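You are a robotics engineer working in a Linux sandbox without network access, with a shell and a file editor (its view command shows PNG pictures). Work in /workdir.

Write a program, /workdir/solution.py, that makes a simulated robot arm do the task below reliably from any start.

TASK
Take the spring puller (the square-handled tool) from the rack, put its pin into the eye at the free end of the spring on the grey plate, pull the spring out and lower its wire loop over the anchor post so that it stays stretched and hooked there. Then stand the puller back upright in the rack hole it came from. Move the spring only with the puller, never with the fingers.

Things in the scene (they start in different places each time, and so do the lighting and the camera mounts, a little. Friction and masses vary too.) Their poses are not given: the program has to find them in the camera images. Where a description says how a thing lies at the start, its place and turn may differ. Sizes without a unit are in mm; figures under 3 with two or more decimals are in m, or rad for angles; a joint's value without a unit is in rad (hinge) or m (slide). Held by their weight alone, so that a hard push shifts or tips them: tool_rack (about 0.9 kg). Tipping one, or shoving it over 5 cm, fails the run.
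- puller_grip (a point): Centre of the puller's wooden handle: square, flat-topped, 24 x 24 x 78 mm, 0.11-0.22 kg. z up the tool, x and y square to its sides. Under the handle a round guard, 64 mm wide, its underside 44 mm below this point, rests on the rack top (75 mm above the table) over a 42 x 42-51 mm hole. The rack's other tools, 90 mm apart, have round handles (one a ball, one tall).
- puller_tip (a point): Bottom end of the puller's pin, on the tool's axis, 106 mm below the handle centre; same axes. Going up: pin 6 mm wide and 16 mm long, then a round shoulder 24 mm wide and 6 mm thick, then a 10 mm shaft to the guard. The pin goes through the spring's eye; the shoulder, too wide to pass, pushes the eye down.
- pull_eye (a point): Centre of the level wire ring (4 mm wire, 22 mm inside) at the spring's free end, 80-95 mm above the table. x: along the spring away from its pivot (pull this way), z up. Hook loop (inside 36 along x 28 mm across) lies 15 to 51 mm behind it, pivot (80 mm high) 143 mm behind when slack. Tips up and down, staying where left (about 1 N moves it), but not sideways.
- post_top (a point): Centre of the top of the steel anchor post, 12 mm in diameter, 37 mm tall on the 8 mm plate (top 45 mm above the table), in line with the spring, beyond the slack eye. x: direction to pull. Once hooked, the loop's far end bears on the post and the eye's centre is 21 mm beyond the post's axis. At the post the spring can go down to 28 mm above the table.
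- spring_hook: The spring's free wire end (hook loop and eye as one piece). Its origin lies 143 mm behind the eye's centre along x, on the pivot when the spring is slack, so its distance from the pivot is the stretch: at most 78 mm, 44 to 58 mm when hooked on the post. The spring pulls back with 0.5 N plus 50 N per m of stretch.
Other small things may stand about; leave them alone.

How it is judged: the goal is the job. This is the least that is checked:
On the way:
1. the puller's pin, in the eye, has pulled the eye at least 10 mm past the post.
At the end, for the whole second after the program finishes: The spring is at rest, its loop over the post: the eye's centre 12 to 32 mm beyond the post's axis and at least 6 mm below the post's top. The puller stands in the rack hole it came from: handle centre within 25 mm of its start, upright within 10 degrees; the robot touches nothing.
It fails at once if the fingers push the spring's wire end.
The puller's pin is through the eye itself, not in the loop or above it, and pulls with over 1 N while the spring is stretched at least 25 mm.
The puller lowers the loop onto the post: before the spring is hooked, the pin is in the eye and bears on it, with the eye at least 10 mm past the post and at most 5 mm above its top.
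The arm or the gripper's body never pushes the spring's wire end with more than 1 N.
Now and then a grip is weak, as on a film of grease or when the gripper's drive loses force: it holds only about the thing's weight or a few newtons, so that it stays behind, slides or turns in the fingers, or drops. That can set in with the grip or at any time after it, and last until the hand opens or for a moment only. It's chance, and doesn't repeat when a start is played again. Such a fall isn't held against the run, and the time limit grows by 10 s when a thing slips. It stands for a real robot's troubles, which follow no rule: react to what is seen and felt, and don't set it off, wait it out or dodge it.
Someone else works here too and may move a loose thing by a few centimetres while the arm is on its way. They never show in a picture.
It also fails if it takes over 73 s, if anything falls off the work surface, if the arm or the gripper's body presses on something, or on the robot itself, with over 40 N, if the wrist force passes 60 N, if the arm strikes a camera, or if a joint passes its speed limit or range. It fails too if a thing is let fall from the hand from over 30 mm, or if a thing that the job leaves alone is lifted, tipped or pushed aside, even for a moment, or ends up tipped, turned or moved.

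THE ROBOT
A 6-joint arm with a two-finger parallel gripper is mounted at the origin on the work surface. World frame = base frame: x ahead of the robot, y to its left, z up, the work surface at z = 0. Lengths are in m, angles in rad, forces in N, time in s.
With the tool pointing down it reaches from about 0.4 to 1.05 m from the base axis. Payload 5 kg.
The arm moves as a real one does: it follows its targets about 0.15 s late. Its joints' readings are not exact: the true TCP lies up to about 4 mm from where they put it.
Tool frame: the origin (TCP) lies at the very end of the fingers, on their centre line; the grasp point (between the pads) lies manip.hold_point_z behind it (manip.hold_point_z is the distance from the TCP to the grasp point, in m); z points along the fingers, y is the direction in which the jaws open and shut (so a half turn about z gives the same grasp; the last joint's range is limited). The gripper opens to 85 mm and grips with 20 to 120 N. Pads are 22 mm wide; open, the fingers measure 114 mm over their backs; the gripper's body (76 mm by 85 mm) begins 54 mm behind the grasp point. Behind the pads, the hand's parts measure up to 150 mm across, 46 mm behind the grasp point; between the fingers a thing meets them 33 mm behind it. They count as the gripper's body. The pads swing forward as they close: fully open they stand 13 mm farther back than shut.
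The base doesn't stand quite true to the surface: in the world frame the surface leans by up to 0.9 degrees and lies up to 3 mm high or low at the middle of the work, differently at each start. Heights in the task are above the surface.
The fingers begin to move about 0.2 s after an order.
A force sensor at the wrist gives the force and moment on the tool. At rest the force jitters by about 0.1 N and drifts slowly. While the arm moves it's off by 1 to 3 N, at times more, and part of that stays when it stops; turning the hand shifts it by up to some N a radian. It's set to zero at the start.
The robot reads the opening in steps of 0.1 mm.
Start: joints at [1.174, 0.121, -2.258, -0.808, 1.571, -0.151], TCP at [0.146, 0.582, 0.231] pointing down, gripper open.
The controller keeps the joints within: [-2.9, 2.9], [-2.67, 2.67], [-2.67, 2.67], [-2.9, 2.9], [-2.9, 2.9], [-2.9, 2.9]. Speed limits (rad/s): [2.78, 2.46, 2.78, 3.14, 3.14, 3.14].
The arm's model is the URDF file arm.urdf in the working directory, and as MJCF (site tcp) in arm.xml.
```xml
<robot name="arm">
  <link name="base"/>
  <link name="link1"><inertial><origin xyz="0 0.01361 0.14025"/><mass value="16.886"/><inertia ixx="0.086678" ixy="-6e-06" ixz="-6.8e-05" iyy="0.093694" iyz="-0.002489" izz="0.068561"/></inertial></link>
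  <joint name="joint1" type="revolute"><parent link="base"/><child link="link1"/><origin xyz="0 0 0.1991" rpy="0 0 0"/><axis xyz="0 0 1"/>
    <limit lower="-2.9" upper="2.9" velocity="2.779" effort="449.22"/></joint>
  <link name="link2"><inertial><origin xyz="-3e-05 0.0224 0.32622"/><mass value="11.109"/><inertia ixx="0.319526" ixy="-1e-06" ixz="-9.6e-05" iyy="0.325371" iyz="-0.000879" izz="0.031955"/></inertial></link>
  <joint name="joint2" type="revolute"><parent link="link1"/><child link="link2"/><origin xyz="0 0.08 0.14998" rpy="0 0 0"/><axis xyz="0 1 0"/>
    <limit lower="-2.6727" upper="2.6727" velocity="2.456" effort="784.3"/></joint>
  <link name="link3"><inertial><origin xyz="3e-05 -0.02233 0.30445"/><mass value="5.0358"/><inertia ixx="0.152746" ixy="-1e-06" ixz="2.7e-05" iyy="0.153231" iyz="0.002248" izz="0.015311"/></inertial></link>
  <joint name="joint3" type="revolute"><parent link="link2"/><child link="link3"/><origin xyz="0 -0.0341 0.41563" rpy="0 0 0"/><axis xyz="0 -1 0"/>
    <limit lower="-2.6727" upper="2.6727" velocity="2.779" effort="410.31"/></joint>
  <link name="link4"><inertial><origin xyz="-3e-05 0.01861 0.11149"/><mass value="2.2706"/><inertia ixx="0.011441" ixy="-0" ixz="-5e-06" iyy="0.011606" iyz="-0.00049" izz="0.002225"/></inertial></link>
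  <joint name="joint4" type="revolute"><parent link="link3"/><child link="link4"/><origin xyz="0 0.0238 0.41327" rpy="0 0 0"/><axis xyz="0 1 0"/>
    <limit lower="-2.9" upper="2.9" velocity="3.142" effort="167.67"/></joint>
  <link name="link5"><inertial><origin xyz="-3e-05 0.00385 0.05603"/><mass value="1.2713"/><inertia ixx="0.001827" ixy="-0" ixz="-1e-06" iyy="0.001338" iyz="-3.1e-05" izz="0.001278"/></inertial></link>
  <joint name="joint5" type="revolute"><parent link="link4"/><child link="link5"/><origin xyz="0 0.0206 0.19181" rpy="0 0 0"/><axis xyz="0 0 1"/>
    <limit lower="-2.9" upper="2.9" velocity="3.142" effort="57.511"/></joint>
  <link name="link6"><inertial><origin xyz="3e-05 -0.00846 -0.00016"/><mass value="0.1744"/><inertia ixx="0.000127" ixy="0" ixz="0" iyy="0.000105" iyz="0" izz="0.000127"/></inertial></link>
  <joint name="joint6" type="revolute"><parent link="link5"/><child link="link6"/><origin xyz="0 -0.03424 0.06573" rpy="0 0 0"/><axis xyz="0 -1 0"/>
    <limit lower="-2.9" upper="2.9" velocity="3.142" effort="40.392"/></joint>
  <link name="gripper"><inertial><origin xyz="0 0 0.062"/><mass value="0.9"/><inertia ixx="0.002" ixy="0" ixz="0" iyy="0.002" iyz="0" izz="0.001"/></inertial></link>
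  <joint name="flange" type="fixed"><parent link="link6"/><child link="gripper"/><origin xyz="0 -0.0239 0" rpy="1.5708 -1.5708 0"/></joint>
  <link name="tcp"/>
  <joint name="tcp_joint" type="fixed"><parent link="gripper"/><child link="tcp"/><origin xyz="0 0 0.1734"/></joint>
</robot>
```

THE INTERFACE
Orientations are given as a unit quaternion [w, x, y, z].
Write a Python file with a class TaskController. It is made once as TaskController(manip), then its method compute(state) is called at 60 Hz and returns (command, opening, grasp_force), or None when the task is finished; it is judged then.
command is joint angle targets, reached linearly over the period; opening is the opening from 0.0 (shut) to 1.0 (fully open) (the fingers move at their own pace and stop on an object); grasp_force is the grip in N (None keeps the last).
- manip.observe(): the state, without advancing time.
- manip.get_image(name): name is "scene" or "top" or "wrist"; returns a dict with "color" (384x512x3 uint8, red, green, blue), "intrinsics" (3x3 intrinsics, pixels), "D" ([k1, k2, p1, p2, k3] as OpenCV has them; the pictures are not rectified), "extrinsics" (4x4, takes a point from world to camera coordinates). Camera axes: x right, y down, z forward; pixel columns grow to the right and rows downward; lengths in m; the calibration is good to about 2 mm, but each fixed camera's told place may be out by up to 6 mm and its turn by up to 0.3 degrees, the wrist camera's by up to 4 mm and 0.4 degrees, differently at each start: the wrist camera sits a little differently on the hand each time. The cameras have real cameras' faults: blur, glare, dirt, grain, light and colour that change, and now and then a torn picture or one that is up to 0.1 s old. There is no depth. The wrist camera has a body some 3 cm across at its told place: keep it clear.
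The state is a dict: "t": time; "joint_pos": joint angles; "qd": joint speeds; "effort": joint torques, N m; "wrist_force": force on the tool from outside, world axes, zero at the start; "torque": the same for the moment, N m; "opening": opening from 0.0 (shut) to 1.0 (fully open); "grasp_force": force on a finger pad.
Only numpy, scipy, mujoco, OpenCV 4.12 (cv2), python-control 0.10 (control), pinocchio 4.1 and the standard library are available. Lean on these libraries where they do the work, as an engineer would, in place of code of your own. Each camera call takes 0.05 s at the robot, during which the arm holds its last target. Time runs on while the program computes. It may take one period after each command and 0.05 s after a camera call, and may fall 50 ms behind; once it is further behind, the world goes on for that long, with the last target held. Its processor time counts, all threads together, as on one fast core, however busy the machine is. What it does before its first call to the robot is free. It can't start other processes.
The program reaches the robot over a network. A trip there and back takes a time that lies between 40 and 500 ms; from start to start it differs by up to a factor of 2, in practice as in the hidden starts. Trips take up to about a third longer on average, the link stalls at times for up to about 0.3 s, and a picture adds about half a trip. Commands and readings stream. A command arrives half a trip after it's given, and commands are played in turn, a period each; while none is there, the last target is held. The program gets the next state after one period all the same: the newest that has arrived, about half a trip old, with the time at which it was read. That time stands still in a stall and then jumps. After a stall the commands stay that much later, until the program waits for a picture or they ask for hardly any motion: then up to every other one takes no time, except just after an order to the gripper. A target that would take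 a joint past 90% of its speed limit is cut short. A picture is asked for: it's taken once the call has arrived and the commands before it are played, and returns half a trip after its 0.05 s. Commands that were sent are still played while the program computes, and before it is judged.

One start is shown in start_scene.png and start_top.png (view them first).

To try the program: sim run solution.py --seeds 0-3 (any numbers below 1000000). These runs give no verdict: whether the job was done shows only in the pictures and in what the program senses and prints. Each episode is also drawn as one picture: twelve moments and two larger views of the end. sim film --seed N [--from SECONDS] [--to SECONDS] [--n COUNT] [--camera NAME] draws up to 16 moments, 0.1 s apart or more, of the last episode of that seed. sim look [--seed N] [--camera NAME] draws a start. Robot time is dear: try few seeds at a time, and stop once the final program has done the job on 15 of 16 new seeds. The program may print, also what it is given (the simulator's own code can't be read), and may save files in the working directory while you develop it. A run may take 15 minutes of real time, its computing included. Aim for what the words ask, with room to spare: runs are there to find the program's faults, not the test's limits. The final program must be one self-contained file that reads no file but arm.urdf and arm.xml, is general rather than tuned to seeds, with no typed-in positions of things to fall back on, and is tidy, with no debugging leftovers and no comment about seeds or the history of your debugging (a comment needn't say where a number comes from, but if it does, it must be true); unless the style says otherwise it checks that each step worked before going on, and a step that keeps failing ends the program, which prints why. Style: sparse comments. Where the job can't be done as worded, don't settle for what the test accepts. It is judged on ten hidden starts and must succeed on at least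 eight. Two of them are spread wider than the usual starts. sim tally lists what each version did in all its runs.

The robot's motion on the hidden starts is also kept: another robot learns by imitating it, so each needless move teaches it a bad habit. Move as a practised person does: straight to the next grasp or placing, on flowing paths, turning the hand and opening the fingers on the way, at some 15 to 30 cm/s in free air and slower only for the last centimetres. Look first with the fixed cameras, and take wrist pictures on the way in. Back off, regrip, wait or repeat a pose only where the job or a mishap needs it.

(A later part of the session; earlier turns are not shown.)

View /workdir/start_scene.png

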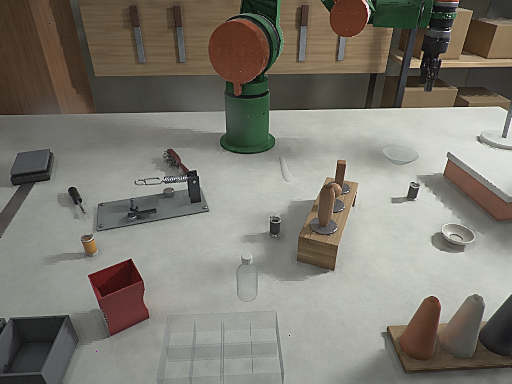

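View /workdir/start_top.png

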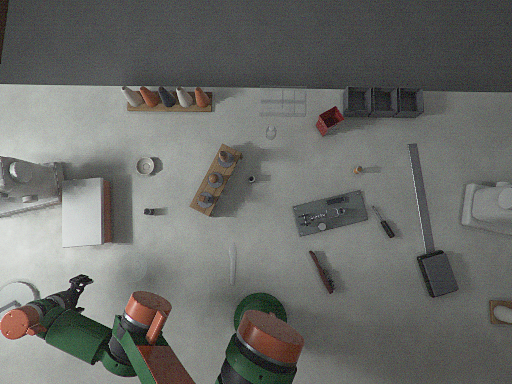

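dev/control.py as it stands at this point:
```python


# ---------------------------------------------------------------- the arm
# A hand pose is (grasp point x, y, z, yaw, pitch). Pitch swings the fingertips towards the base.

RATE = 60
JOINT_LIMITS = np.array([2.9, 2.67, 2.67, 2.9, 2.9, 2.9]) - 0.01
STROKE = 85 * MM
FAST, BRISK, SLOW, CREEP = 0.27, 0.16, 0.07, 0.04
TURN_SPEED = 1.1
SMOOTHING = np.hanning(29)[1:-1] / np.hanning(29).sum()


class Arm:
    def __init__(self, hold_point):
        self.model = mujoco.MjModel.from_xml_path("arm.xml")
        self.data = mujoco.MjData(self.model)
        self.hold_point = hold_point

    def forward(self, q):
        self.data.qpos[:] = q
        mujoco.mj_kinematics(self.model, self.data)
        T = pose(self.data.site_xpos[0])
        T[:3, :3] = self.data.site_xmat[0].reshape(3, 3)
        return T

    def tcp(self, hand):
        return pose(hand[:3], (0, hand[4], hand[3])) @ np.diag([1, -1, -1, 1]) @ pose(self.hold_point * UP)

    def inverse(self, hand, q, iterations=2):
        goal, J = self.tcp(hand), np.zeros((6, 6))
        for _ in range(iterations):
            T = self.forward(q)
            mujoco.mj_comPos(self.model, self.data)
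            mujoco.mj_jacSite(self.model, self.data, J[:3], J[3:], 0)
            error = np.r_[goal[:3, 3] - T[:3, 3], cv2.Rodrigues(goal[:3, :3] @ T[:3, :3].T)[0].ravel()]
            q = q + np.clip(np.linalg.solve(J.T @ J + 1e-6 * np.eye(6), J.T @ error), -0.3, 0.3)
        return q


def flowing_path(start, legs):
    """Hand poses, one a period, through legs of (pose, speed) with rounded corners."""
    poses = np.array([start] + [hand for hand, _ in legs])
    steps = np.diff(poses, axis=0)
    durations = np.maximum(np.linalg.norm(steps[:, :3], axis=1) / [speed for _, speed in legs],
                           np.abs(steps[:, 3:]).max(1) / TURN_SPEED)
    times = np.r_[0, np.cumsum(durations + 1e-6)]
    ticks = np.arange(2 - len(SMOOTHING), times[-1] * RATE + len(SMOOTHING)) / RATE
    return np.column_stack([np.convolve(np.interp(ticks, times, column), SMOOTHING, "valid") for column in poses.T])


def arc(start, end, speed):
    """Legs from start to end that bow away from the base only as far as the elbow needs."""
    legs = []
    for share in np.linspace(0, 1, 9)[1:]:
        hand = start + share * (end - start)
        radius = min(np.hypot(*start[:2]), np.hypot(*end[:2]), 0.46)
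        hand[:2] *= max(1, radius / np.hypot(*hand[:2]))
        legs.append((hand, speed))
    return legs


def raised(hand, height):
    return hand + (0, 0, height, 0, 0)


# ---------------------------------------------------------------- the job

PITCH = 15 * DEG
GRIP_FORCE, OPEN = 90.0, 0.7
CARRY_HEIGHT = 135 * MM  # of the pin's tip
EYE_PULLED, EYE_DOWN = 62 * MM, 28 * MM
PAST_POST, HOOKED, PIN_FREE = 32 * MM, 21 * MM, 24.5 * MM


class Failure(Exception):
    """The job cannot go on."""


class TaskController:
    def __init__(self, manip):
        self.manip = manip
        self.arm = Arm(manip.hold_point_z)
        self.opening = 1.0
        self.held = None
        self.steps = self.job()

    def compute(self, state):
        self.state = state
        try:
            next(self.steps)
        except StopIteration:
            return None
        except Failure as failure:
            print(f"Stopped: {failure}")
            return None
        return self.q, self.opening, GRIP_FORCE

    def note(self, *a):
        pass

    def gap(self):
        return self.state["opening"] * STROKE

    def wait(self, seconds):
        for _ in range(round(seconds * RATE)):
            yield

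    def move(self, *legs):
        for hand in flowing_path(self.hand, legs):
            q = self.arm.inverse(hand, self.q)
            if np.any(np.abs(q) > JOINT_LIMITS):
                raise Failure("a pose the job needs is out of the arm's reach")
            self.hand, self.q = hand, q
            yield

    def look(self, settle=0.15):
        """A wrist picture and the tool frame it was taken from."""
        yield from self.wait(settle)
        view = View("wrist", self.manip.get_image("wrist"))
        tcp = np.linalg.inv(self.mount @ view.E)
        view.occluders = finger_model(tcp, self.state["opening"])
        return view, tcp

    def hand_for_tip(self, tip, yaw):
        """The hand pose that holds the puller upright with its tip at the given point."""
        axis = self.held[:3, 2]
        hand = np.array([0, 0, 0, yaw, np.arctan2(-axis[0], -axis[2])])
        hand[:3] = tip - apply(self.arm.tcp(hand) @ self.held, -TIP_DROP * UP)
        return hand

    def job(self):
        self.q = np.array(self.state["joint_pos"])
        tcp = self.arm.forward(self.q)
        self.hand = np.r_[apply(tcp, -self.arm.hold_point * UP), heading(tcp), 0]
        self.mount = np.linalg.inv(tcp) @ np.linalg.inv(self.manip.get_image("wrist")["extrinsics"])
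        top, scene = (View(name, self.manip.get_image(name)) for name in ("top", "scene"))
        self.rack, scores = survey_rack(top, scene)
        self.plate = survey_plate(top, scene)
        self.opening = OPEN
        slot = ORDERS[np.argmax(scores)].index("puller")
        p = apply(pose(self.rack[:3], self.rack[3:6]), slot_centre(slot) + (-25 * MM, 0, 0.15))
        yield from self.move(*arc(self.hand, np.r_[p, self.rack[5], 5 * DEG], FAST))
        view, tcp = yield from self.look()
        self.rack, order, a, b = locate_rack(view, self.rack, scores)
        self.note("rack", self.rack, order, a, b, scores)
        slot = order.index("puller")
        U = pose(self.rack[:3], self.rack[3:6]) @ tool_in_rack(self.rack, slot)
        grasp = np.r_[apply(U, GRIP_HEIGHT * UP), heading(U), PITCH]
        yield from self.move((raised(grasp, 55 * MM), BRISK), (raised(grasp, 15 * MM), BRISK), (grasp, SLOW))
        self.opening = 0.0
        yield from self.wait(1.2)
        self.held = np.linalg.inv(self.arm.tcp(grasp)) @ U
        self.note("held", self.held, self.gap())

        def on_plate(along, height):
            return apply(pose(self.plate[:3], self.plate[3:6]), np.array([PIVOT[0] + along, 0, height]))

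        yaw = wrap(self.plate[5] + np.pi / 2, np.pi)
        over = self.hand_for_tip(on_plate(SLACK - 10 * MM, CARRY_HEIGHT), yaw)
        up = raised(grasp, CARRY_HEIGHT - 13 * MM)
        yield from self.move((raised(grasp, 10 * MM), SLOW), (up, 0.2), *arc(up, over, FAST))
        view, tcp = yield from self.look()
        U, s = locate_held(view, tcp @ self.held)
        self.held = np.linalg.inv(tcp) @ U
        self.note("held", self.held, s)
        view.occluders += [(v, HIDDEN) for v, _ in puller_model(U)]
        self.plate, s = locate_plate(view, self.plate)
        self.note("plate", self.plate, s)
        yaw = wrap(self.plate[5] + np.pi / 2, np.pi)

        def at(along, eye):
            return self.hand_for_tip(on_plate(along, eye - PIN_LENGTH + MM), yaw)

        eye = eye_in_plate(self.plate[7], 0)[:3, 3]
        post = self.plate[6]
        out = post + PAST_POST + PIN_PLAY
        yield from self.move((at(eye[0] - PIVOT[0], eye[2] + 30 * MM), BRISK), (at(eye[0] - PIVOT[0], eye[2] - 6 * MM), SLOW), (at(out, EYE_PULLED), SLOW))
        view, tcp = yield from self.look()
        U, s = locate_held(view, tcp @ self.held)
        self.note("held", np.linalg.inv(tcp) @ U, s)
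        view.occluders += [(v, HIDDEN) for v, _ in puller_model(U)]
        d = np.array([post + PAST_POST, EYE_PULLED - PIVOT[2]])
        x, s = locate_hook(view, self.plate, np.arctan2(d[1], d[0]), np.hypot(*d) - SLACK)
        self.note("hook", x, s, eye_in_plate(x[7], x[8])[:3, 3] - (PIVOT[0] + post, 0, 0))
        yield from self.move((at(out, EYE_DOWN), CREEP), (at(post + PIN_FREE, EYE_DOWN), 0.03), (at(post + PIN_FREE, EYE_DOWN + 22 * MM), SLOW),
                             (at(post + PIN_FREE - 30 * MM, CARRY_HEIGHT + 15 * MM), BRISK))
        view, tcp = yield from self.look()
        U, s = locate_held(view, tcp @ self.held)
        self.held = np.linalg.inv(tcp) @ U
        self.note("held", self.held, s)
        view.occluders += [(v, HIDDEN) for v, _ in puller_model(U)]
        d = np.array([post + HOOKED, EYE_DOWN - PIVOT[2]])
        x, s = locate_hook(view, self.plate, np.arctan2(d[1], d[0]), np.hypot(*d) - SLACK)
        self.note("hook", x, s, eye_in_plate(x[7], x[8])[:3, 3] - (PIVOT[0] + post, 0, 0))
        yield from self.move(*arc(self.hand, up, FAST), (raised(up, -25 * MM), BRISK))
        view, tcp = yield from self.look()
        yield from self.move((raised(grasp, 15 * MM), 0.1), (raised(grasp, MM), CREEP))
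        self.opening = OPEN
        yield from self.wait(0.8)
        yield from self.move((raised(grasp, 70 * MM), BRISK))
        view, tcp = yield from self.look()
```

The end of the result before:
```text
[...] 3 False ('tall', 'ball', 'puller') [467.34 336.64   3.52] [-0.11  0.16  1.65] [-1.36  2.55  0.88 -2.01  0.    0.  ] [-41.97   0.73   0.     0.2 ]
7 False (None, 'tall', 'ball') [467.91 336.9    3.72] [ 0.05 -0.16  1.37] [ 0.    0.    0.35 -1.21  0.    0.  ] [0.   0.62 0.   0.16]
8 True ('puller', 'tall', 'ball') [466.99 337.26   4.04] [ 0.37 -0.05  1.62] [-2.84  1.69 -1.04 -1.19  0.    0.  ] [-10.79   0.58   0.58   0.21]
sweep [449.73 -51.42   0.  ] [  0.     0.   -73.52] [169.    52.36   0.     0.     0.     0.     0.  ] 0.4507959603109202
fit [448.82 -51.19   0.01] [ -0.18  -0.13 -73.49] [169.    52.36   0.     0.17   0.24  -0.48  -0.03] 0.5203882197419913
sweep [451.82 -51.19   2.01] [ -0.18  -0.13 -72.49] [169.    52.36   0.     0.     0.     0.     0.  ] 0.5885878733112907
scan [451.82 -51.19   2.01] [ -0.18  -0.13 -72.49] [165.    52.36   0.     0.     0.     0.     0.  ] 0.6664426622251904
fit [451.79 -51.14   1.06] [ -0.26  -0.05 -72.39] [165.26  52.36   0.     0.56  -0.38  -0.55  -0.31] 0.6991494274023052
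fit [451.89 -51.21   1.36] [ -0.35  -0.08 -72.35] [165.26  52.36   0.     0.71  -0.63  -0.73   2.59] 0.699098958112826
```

```bash
cd /workdir; python - <<'E'
s=open('dev/control.py').read()
s=s[:s.index('# ---------------------------------------------------------------- the job')]+'''# ---------------------------------------------------------------- the job

PITCH = 15 * DEG  # keeps the elbow within its range near the base, and the eye in the wrist camera's sight
OPEN, CLOSING_FORCE, GRIP_FORCE, FORCE_LIMIT = 0.7, 35.0, 80.0, 22.0
CARRY_HEIGHT, LOWEST_PASS = 135 * MM, 52 * MM  # of the pin's tip
EYE_ON_PIN, EYE_DOWN = 15 * MM, 28 * MM
PAST_POST, HOOKED, PIN_FREE = 32 * MM, 21 * MM, 24.5 * MM
CLEAR = 0.45  # least support for a fit to be believed
TRIES = 4


class Failure(Exception):
    """The job cannot go on."""


class Dropped(Exception):
    """The puller is no longer between the fingers."""


class Blocked(Exception):
    """The hand met an unexpected force."""


class TaskController:
    def __init__(self, manip):
        self.manip = manip
        self.arm = Arm(manip.hold_point_z)
        self.opening, self.force = 1.0, CLOSING_FORCE
        self.held = None  # the puller's pose in the tool frame
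        self.slipped = self.hooked = False
        self.steps = self.job()

    def compute(self, state):
        self.state = state
        try:
            next(self.steps)
        except StopIteration:
            return None
        except Failure as failure:
            print(f"Stopped: {failure}.")
            return None
        return self.q, self.opening, self.force

    def note(self, *a):
        pass

    def job(self):
        self.survey()
        for _ in range(TRIES):
            try:
                yield from self.fetch()
                if not self.hooked:
                    yield from self.hook_spring()
                yield from self.stow()
                if self.hooked:
                    print("The spring is hooked and the puller is back in the rack.")
                    return
            except Dropped:
                print("The puller slipped out of the fingers.")
                self.held, self.opening = None, OPEN
                yield from self.move((np.r_[self.hand[:2], 0.24, self.hand[3:]], BRISK))
        raise Failure("the puller keeps slipping")

    # ---- moving and sensing

    def gap(self):
        return self.state["opening"] * STROKE

    def tick(self):
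        yield
        if self.held is not None and self.gap() < HANDLE_WIDTH / 2:
            raise Dropped

    def wait(self, seconds, until=lambda: False):
        for _ in range(round(seconds * RATE)):
            if until():
                return True
            yield from self.tick()
        return False

    def move(self, *legs, guarded=False, then_open=None):
        """Follow the legs. The fingers are slow to start, so then_open is ordered just before the end."""
        path = flowing_path(self.hand, legs)
        for left, hand in zip(range(len(path), 0, -1), path):
            q = self.arm.inverse(hand, self.q)
            if np.any(np.abs(q) > JOINT_LIMITS):
                raise Failure("a pose the job needs is out of the arm's reach")
            if guarded and np.linalg.norm(self.state["wrist_force"]) > FORCE_LIMIT:
                raise Blocked
            if then_open is not None and left <= 10:
                self.opening = then_open
            self.hand, self.q = hand, q
            yield from self.tick()

    def look(self, settle=0.2):
        """A wrist picture. A puller in the hand is measured, then masked out."""
        yield from self.wait(settle)
        view = View("wrist", self.manip.get_image("wrist"))
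        tcp = np.linalg.inv(self.mount @ view.E)
        view.occluders = finger_model(tcp, self.state["opening"] if self.held is not None else self.opening)
        if self.held is not None:
            puller, support = locate_held(view, tcp @ self.held)
            self.note("held", np.linalg.inv(tcp) @ puller, support)
            if support > CLEAR:
                self.held = np.linalg.inv(tcp) @ puller
            drift = apply(np.linalg.inv(self.gripped) @ self.held, -TIP_DROP * UP) + TIP_DROP * UP
            self.slipped |= np.hypot(drift[0], drift[2]) > 7 * MM or self.state["grasp_force"] < GRIP_FORCE / 4
            view.occluders += [(vertices, HIDDEN) for vertices, _ in puller_model(tcp @ self.held)]
        return view

    def hand_for_tip(self, tip, yaw):
        """The hand pose that holds the puller upright with its tip at the given point."""
        axis = self.held[:3, 2]
        hand = np.array([0, 0, 0, yaw, np.clip(np.arctan2(-axis[0], -axis[2]), PITCH / 2, 2 * PITCH)])
        hand[:3] = tip - apply(self.arm.tcp(hand) @ self.held, -TIP_DROP * UP)
        return hand

    def on_rack(self, offset):
        return apply(pose(self.rack[:3], self.rack[3:6]), slot_centre(self.order.index("puller")) + offset)

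    def over_spring(self, distance, height):
        """The hand pose with the pin's tip on the spring's line, and the jaws square to the pull."""
        tip = apply(pose(self.plate[:3], self.plate[3:6]), np.array([PIVOT[0] + distance, 0, height]))
        outward = np.arctan2(self.plate[1], self.plate[0])
        return self.hand_for_tip(tip, outward + wrap(self.plate[5] + np.pi / 2 - outward, np.pi))

    def beside_rack(self, above_slot, other):
        """The waypoint between the slot and another pose that keeps clear of the neighbouring tools."""
        way = other - above_slot
        angle = wrap(np.arctan2(way[1], way[0]) - self.rack[5])
        angle = self.rack[5] + np.copysign(np.clip(abs(angle), 55 * DEG, 125 * DEG), angle)
        hand = above_slot + way * min(1.0, 0.06 / np.hypot(*way[:2]))
        hand[:2] = above_slot[:2] + 0.06 * np.array([np.cos(angle), np.sin(angle)])
        return hand

    # ---- the steps

    def survey(self):
        self.q = np.array(self.state["joint_pos"])
        tcp = self.arm.forward(self.q)
        self.hand = np.r_[apply(tcp, -self.arm.hold_point * UP), heading(tcp), 0]
        self.mount = np.linalg.inv(self.manip.get_image("wrist")["extrinsics"] @ tcp)
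        for _ in range(TRIES):
            top, scene = (View(name, self.manip.get_image(name)) for name in ("top", "scene"))
            rack, self.plate = survey_rack(top, scene), survey_plate(top, scene)
            if rack is not None and self.plate is not None:
                self.rack, scores = rack
                self.orders = [ORDERS[k] for k in np.argsort(-scores)]
                self.order = self.orders[0]
                self.note("survey", self.rack[:6], self.plate[:6], self.order, np.sort(scores)[::-1])
                return
        raise Failure(f"the fixed cameras do not show the {'rack' if rack is None else 'plate'}")

    def find_puller(self):
        """Approach the likeliest slot and confirm the square handle with the wrist camera."""
        slots = {}
        for order in self.orders:
            slots.setdefault(order.index("puller"), order)
        first, *others = slots.values()
        for self.order in (first, first, *others):
            goal = np.r_[self.on_rack((-20 * MM, 0, 115 * MM)), self.rack[5], 12 * DEG]
            if np.linalg.norm(goal[:3] - self.hand[:3]) > 25 * MM:
                yield from self.move(*arc(self.hand, goal, FAST))
            rack, support, square = locate_rack((yield from self.look()), self.rack, self.order)
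            self.note("rack", rack, self.order, support, square)
            if support > CLEAR:
                self.rack = rack
                if square > CLEAR:
                    self.orders = [self.order]
                    return pose(rack[:3], rack[3:6]) @ tool_in_rack(rack, self.order.index("puller"))
        raise Failure("the puller is not to be seen in the rack")

    def fetch(self):
        for _ in range(TRIES):
            self.opening, self.force = OPEN, CLOSING_FORCE
            puller = yield from self.find_puller()
            grasp = np.r_[apply(puller, GRIP_HEIGHT * UP), heading(puller), PITCH]
            try:
                yield from self.move((raised(grasp, 55 * MM), BRISK), (raised(grasp, 15 * MM), BRISK), (grasp, SLOW),
                                     guarded=True, then_open=0.0)
                yield from self.wait(2.0, lambda: self.state["grasp_force"] > 10 or self.gap() < HANDLE_WIDTH + MM)
                if (yield from self.wait(0.3, lambda: abs(self.gap() - HANDLE_WIDTH) < 2.5 * MM)):
                    self.held = self.gripped = np.linalg.inv(self.arm.tcp(grasp)) @ puller
                    self.note("held", self.held, self.gap())
                    self.force, self.slipped = GRIP_FORCE, False
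                    return
                print("The fingers did not close on the handle.")
                yield from self.let_go()
            except Blocked:
                print("The hand met something on its way to the handle.")
                self.opening = OPEN
            yield from self.move((raised(grasp, 0.1), BRISK))
        raise Failure("the puller's handle could not be gripped")

    def let_go(self):
        self.held, self.opening = None, OPEN
        if not (yield from self.wait(2.0, lambda: self.gap() > HANDLE_WIDTH + 3 * MM and self.state["grasp_force"] < 1)):
            raise Failure("the fingers do not open")

    def hook_spring(self):
        """Carry the puller to the spring and hook it. Gives up early if the grip needs renewing."""
        above = raised(self.hand, CARRY_HEIGHT - (RACK_TOP + GUARD_DROP - TIP_DROP))
        goal = self.over_spring(SLACK - 10 * MM, CARRY_HEIGHT)
        beside = self.beside_rack(above, goal)
        yield from self.move((raised(self.hand, 10 * MM), SLOW), (above, 0.2), (beside, FAST), *arc(beside, goal, FAST))
        for attempt in range(TRIES):
            distance, height = yield from self.find_eye()
            self.hooked = abs(distance - self.plate[6] - HOOKED) < 6 * MM and height < POST_TOP - 9 * MM
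            if self.hooked or self.slipped:
                return
            if attempt < TRIES - 1:
                yield from self.pull_over_post(distance, height)
        raise Failure("the loop does not stay on the post")

    def find_eye(self):
        for attempt in range(TRIES):
            view = yield from self.look(0.0 if attempt else 0.2)
            plate, support = locate_plate(view, self.plate)
            slack = [(SLACK * np.cos(tilt), PIVOT[2] + SLACK * np.sin(tilt)) for tilt in np.array([3, -5, -13]) * DEG]
            plate, wire = locate_hook(view, plate, slack + [(plate[6] + HOOKED, z) for z in (EYE_DOWN, POST_TOP)])
            self.note("plate", plate[:7], np.array(eye_place(plate)), support, wire)
            if min(support, wire) > CLEAR:
                self.plate = plate
                return eye_place(plate)
        raise Failure("the spring is not to be seen on the plate")

    def pull_over_post(self, distance, height):
        """Put the pin in the eye, pull, lower the loop if it is over the post, and lift the pin out."""
        post = self.plate[6]
        depth = height - EYE_ON_PIN - 3 * MM
        if distance < post:
            depth = max(depth, LOWEST_PASS)
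            if height < depth + 5 * MM:
                raise Failure("the eye lies too low to be pulled over the post")
        out, level = post + PAST_POST + PIN_PLAY, min(depth, LOWEST_PASS)
        at = self.over_spring
        way_out = [(at(distance, depth), SLOW), (at(distance, depth + 25 * MM), SLOW)]
        try:
            yield from self.move((at(distance, height + 12 * MM), BRISK), (at(distance, depth), SLOW), (at(out, level), SLOW),
                                 guarded=True)
            shortfall = yield from self.loop_shortfall(level + EYE_ON_PIN)
            if shortfall is not None:
                out = self.pin_distance() + shortfall
                free, down = post + PIN_FREE, EYE_DOWN - EYE_ON_PIN
                aligned = [(at(out, level), CREEP)] if abs(shortfall) > 3 * MM else []
                yield from self.move(*aligned, (at(out, down + 12 * MM), SLOW), (at(out, down), CREEP), (at(free, down), CREEP),
                                     (at(free, down + 22 * MM), SLOW), (at(SLACK, CARRY_HEIGHT), BRISK), guarded=True)
                return
            print("The loop did not come over the post.")
        except Blocked:
            print("The puller met something at the spring.")
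            way_out.insert(0, (raised(self.hand, 15 * MM), SLOW))
        yield from self.move(*way_out, (at(SLACK - 10 * MM, CARRY_HEIGHT), BRISK))

    def pin_distance(self):
        to_plate = np.linalg.inv(pose(self.plate[:3], self.plate[3:6]))
        return apply(to_plate @ self.arm.tcp(self.hand) @ self.held, -TIP_DROP * UP)[0] - PIVOT[0]

    def loop_shortfall(self, height):
        """How much farther the eye must go to centre the loop over the post; None if it is not on the pin."""
        for attempt in range(2):
            view = yield from self.look(0.0 if attempt else 0.1)
            plate, wire = locate_hook(view, self.plate, [(self.pin_distance() - PIN_PLAY, height)])
            self.note("pulled", np.array(eye_place(plate)) - (plate[6], 0), wire)
            if wire > CLEAR:
                return plate[6] + PAST_POST - eye_place(plate)[0]
        return None

    def stow(self):
        def over_hole(height):
            return self.hand_for_tip(self.on_rack((0, 0, height - TIP_DROP)), self.rack[5])

        lift = CARRY_HEIGHT - (RACK_TOP + GUARD_DROP - TIP_DROP)
        beside = self.beside_rack(over_hole(lift), self.hand)
        yield from self.move(*arc(self.hand, beside, FAST), (over_hole(lift), FAST))
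        others = tuple(None if name == "puller" else name for name in self.order)
        for attempt in range(TRIES):
            rack, support, _ = locate_rack((yield from self.look(0.0 if attempt else 0.2)), self.rack, others)
            self.note("hole", rack, support)
            if support < CLEAR:
                continue
            self.rack = rack
            try:
                yield from self.move((over_hole(lift - 35 * MM), BRISK), (over_hole(15 * MM), 0.12), (over_hole(MM), CREEP), guarded=True)
                break
            except Blocked:
                print("The puller met something on its way into the hole.")
                yield from self.move((over_hole(lift), BRISK))
        else:
            raise Failure("the puller could not be brought into its hole")
        yield from self.let_go()
        yield from self.move((raised(self.hand, 90 * MM), BRISK))
        if not self.hooked:
            return
        for attempt in range(TRIES):
            rack, support, square = locate_rack((yield from self.look(0.0)), self.rack, self.order)
            self.note("end", rack, support, square)
            if min(support, square) > CLEAR:
                return
        raise Failure("the puller does not stand upright in its hole")
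'''
open('dev/control.py','w').write(s)
E
cat > dev/go.sh <<'E'
cd /workdir; cat dev/vision.py dev/control.py dev/logger.py $2 > dev/t.py; sim run dev/t.py --seeds $1
E
bash dev/go.sh 2-7
```

```text
seed 2: ran (22.01 s, 0.36 s of it while the program computed)
  peaks (forces smoothed over 0.04 s; joint_speed as a share of its limit): {'wrist_N': 16.82, 'joint_speed': 0.18}
  printed:
    0.0 survey [ 0.5182  0.3027  0.      0.      0.     -0.0394] [ 0.5808 -0.2033  0.      0.      0.     -1.8486] ('tall', 'puller', 'ball') [1.8105 1.7472 1.7437 1.6838 1.6807 1.6785]
    3.2 rack [ 0.5102  0.2972  0.0005  0.0026 -0.0018 -0.0511  0.0002  0.0026 -0.0026 -0.0012  0.0022  0.0014 -0.0679] ('tall', 'puller', 'ball') 0.7647189974408579 0.6361646951412345
    5.1 held tip [31.7655 -0.3338 99.0915] axis [-0.2604  0.0027 -0.9655] 0.023602927400468387
    8.4 held tip [31.8163  0.7955 98.8672] axis [-0.2605  0.0025 -0.9655] 0.6838088043012287
    8.4 plate [ 0.572  -0.208  -0.0028  0.002   0.0024 -1.8662  0.1678] [0.1426 0.087 ] 0.7655242081767467 0.7681965892227053
    10.9 held tip [31.8948  0.7214 98.8459] axis [-0.2607  0.0025 -0.9654] 0.6624135529128903
    10.9 pulled [0.0309 0.0677] 0.7506399552643974
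    14.0 held tip [31.7893  0.8124 98.8994] axis [-0.2605  0.0023 -0.9655] 0.7111977873795717
    14.0 plate [ 0.5721 -0.2081 -0.0028  0.0032  0.0029 -1.8667  0.1683] [0.1884 0.0318] 0.749584975621738 0.758209861704554
    17.0 held tip [31.7538  0.8523 98.9211] axis [-0.2606  0.002  -0.9654] 0.7322827175201424
    17.0 hole [ 0.5101  0.297  -0.0004  0.0004 -0.0033 -0.049   0.0002  0.0026 -0.0026 -0.0012  0.0025  0.0013 -0.0679] 0.8690702592273749
    20.2 end [ 0.5101  0.2973  0.0005  0.0028 -0.002  -0.0503  0.0004  0.0029 -0.0005 -0.0006  0.0026  0.0016 -0.037 ] 0.7538603785743238 0.588070098721551
    The spring is hooked and the puller is back in the rack.
    /workdir/data/r_1799216213.99.pkl
seed 3: ran (22.18 s, 0.59 s of it while the program computed)
  peaks (forces smoothed over 0.04 s; joint_speed as a share of its limit): {'wrist_N': 11.98, 'joint_speed': 0.2}
  printed:
    0.0 survey [0.5722 0.2495 0.     0.     0.     0.4638] [ 0.4864 -0.2112  0.      0.      0.     -1.5159] ('puller', 'tall', 'ball') [1.8174 1.7665 1.7623 1.7242 1.7106 1.6987]
    3.4 rack [ 0.5741  0.2506 -0.0004  0.0013  0.0002  0.4496  0.0012 -0.0013 -0.0015 -0.0027  0.      0.      0.2132] ('puller', 'tall', 'ball') 0.748751471631136 0.6574982708665106
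    5.5 held tip [31.5871 -0.1628 99.1398] axis [-0.2589  0.0013 -0.9659] 0.023885597189695552
    8.4 held tip [ 32.0631   0.6034 100.9035] axis [-0.2589  0.0013 -0.9659] 0.6680411247590903
    8.4 plate [ 0.4869 -0.2075 -0.0026  0.0099  0.0035 -1.5221  0.1628] [0.1424 0.0885] 0.8001276015585682 0.8703189405606662
    11.0 held tip [ 32.0054   0.494  101.1612] axis [-0.2591  0.0015 -0.9658] 0.6442893141168179
    11.0 pulled [0.0297 0.0684] 0.87514431940672
    14.1 held tip [ 32.0582   0.5735 101.0259] axis [-0.2596  0.0015 -0.9657] 0.6748696044151542
    14.1 plate [ 0.4869 -0.2074 -0.0027  0.0105  0.0045 -1.5224  0.1629] [0.1831 0.0317] 0.7895692908629642 0.5943603162768553
    16.8 held tip [ 32.1967   0.5887 101.0372] axis [-0.2601  0.0014 -0.9656] 0.726574765882086
    16.8 hole [ 0.5738  0.251   0.0003  0.0045 -0.0031  0.4505  0.0012 -0.0013 -0.0017 -0.0032  0.      0.      0.2132] 0.622936645537773
    20.3 end [ 0.5742  0.2512 -0.0006  0.0027  0.0009  0.4523 -0.0009  0.0006 -0.0018 -0.0032  0.      0.     -0.0205] 0.6470699334025435 0.6530046049302228
    The spring is hooked and the puller is back in the rack.
    /workdir/data/r_1799216213.80.pkl
seed 4: ran (20.81 s, 0.82 s of it while the program computed)
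  peaks (forces smoothed over 0.04 s; joint_speed as a share of its limit): {'wrist_N': 21.8, 'joint_speed': 0.27}
  printed:
    0.0 survey [0.4769 0.2009 0.     0.     0.     0.6134] [ 0.5862 -0.0827  0.      0.      0.     -1.8744] ('puller', 'tall', 'ball') [1.8184 1.7657 1.7377 1.6959 1.6894 1.6828]
    3.3 rack [ 0.481   0.1986 -0.0011  0.0021 -0.0007  0.6226 -0.0011  0.0029  0.0015  0.0009  0.      0.     -0.266 ] ('puller', 'tall', 'ball') 0.8054235779285475 0.6370630919825254
    5.6 held tip [31.5882 -0.2753 99.1393] axis [-0.2589  0.0023 -0.9659] 0.023744262295081968
    8.0 held tip [ 31.2806   0.2514 101.0894] axis [-0.2574  0.002  -0.9663] 0.7085882202148441
    8.0 plate [ 0.5923 -0.0848 -0.0013 -0.0044 -0.0043 -1.87    0.1684] [0.1426 0.0867] 0.7346841966939147 0.8031134262371825
    10.6 held tip [ 31.09     0.1524 101.1394] axis [-0.2569  0.0019 -0.9664] 0.6745175568742199
    10.6 pulled [0.0307 0.069 ] 0.7849167905073847
    13.6 held tip [ 31.1005   0.2367 101.2767] axis [-0.2569  0.0016 -0.9664] 0.7076545355914712
    13.6 plate [ 0.5921 -0.0849 -0.0014 -0.006  -0.0014 -1.8715  0.1688] [0.1882 0.0301] 0.74133901096821 0.7165104744345866
    15.8 held tip [30.854   0.3911 99.8035] axis [-0.2575  0.0014 -0.9663] 0.7038565118759861
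    15.8 hole [ 0.481   0.1985 -0.0015  0.003  -0.0019  0.6202 -0.0011  0.0029  0.0015  0.0007  0.      0.     -0.266 ] 0.7547855661258668
    19.0 end [ 0.4804  0.1981 -0.0016  0.0038 -0.0004  0.6204 -0.0001  0.0002  0.0021  0.0011  0.      0.     -0.0273] 0.6755328893519313 0.592390752256754
    The spring is hooked and the puller is back in the rack.
    /workdir/data/r_1799216210.84.pkl
seed 5: ran (22.75 s, 0.55 s of it while the program computed)
  peaks (forces smoothed over 0.04 s; joint_speed as a share of its limit): {'wrist_N': 15.64, 'joint_speed': 0.18}
  printed:
    0.0 survey [0.4633 0.3455 0.     0.     0.     0.3493] [ 0.6663 -0.1222  0.      0.      0.     -1.7279] ('tall', 'puller', 'ball') [1.7898 1.7339 1.7132 1.6731 1.6603 1.6601]
    3.3 rack [ 0.4692  0.3434  0.0013  0.0073 -0.0029  0.3393  0.0006 -0.0009 -0.0047  0.0008  0.0012 -0.0021 -0.028 ] ('tall', 'puller', 'ball') 0.7240976370394107 0.5822471512887749
    5.4 held tip [31.8964 -0.8967 99.0532] axis [-0.2614  0.0073 -0.9652] 0.025722950819672137
    8.6 held tip [ 31.8034   0.7099 100.707 ] axis [-0.2605  0.007  -0.9655] 0.5682860843661793
    8.6 plate [ 0.6725 -0.1271 -0.0067  0.0028  0.0011 -1.7311  0.1632] [0.1438 0.084 ] 0.7979981753482612 0.8598209597169417
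    11.3 held tip [ 31.6187   0.7491 101.2621] axis [-0.2602  0.0069 -0.9655] 0.5327037344197816
    11.3 pulled [0.0297 0.0666] 0.8008377011205234
    14.5 held tip [ 31.5149   0.5896 102.0651] axis [-0.2601  0.0069 -0.9656] 0.5845996263381521
    14.5 plate [ 0.6727 -0.1272 -0.0062  0.0027  0.0027 -1.7313  0.1633] [0.1828 0.0306] 0.7987339328642736 0.7441412630985605
    17.6 held tip [ 31.4672   0.4947 102.4209] axis [-0.2602  0.0069 -0.9655] 0.6250691531384476
    17.6 hole [ 0.4685  0.3426  0.0016  0.0007 -0.0016  0.3393  0.0006 -0.0009 -0.0047  0.0008  0.0021 -0.0026 -0.028 ] 0.8056010199855244
    21.0 end [ 0.4694  0.3434  0.0009  0.0054 -0.0048  0.3393  0.0005 -0.0006 -0.0018 -0.0008  0.0014 -0.0026  0.0531] 0.7287807028583394 0.5211024069115298
    The spring is hooked and the puller is back in the rack.
    /workdir/data/r_1799216217.47.pkl
seed 6: ran (21.77 s, 0.63 s of it while the program computed)
  peaks (forces smoothed over 0.04 s; joint_speed as a share of its limit): {'wrist_N': 18.95, 'joint_speed': 0.28}
  printed:
    0.0 survey [0.6008 0.3179 0.     0.     0.     0.0375] [ 0.4695 -0.0928  0.      0.      0.     -1.6689] ('puller', 'ball', 'tall') [1.8295 1.7644 1.7414 1.7049 1.6947 1.6888]
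    3.2 rack [ 0.6058  0.3154  0.0037 -0.0006  0.0003  0.0295  0.0015 -0.0025  0.0006  0.0008  0.      0.      0.3646] ('puller', 'ball', 'tall') 0.7677767367776442 0.5810295654138176
    5.4 held tip [31.5105  0.0586 99.1605] axis [-0.2583 -0.0005 -0.9661] 0.023461592505854806
    8.3 held tip [32.5426  1.3445 98.3704] axis [-0.2598 -0.0006 -0.9657] 0.652133285214679
    8.3 plate [ 0.472  -0.094   0.0051 -0.0051 -0.0009 -1.6656  0.1722] [0.1429 0.0826] 0.7893097645077766 0.8375403083184133
    10.8 held tip [ 30.2552   1.2745 103.4363] axis [-0.2709  0.0004 -0.9626] 0.7061006692103267
    10.8 pulled [0.0292 0.0669] 0.745526467697491
    13.9 held tip [ 30.736    1.5889 102.9953] axis [-0.2718  0.0004 -0.9623] 0.6183770085034549
    13.9 plate [ 0.472  -0.0939  0.005  -0.0057 -0.0005 -1.6658  0.172 ] [0.1924 0.0341] 0.734114883037677 0.668928288194203
    16.7 held tip [ 30.4714   1.4034 103.436 ] axis [-0.2716  0.0003 -0.9624] 0.6934875189314854
    16.7 hole [ 0.606   0.315   0.0028  0.0021  0.0019  0.0178  0.0015 -0.0025  0.0002  0.0013  0.      0.      0.3646] 0.7824493033951363
    20.0 end [ 0.6056  0.3154  0.0033  0.0039  0.0021  0.0258  0.0023  0.001   0.0006  0.001   0.      0.     -0.0297] 0.7603160569971272 0.5507625363096078
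    The spring is hooked and the puller is back in the rack.
    /workdir/data/r_1799216241.61.pkl
seed 7: ran (22.22 s, 0.78 s of it while the program computed)
  peaks (forces smoothed over 0.04 s; joint_speed as a share of its limit): {'wrist_N': 15.36, 'joint_speed': 0.2}
  printed:
    0.0 survey [ 0.4684  0.1788  0.      0.      0.     -0.3321] [ 0.6161 -0.159   0.      0.      0.     -1.767 ] ('ball', 'tall', 'puller') [1.7142 1.7113 1.6869 1.6758 1.6498 1.645 ]
    3.8 rack [ 0.4706  0.1801  0.0024  0.0057  0.0011 -0.3367 -0.0002  0.0026  0.0002 -0.0016 -0.0001 -0.0027 -0.0119] ('ball', 'tall', 'puller') 0.7234721404050602 0.4618946977852629
    6.0 held tip [31.4417 -0.6927 99.1768] axis [-0.2577  0.0057 -0.9662] 0.025298946135831384
    8.6 held tip [ 31.7273  -1.4247 100.2993] axis [-0.2575  0.0058 -0.9663] 0.6666003823945938
    8.6 plate [ 0.6174 -0.1594  0.0004  0.0048  0.0079 -1.7665  0.1654] [0.1428 0.0862] 0.796219579249208 0.814169500833066
    11.2 held tip [ 31.5284  -1.6288 100.527 ] axis [-0.257   0.0059 -0.9664] 0.5790838527709168
    11.2 pulled [0.0296 0.0683] 0.8375798673177478
    14.5 held tip [ 31.5964  -1.4372 100.5486] axis [-0.2572  0.0059 -0.9663] 0.6565088092948657
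    14.5 plate [ 0.6174 -0.1594  0.0006  0.0046  0.0074 -1.7663  0.1653] [0.1856 0.0301] 0.7551710938712043 0.6662393337417336
    16.8 held tip [ 31.7404  -1.2945 100.5064] axis [-0.2578  0.0059 -0.9662] 0.6306311420146531
    16.8 hole [ 0.4702  0.1797  0.0013 -0.0001  0.0009 -0.3343 -0.0002  0.0026  0.0002 -0.0016 -0.0001 -0.0027 -0.0119] 0.8983679104455912
    20.2 end [ 0.4705  0.1801  0.002   0.0052  0.0003 -0.3362 -0.0004  0.003   0.001  -0.0021 -0.0014  0.0003 -0.0245] 0.7228583590751396 0.5315599583217829
    The spring is hooked and the puller is back in the rack.
    /workdir/data/r_1799216244.68.pkl
seed 2 drawn, picture: /workdir/pics/film_14_2.png
seed 3 drawn, picture: /workdir/pics/film_14_3.png
seed 4 drawn, picture: /workdir/pics/film_14_4.png
seed 5 drawn, picture: /workdir/pics/film_14_5.png
seed 6 drawn, picture: /workdir/pics/film_14_6.png
seed 7 drawn, picture: /workdir/pics/film_14_7.png
6 run
```

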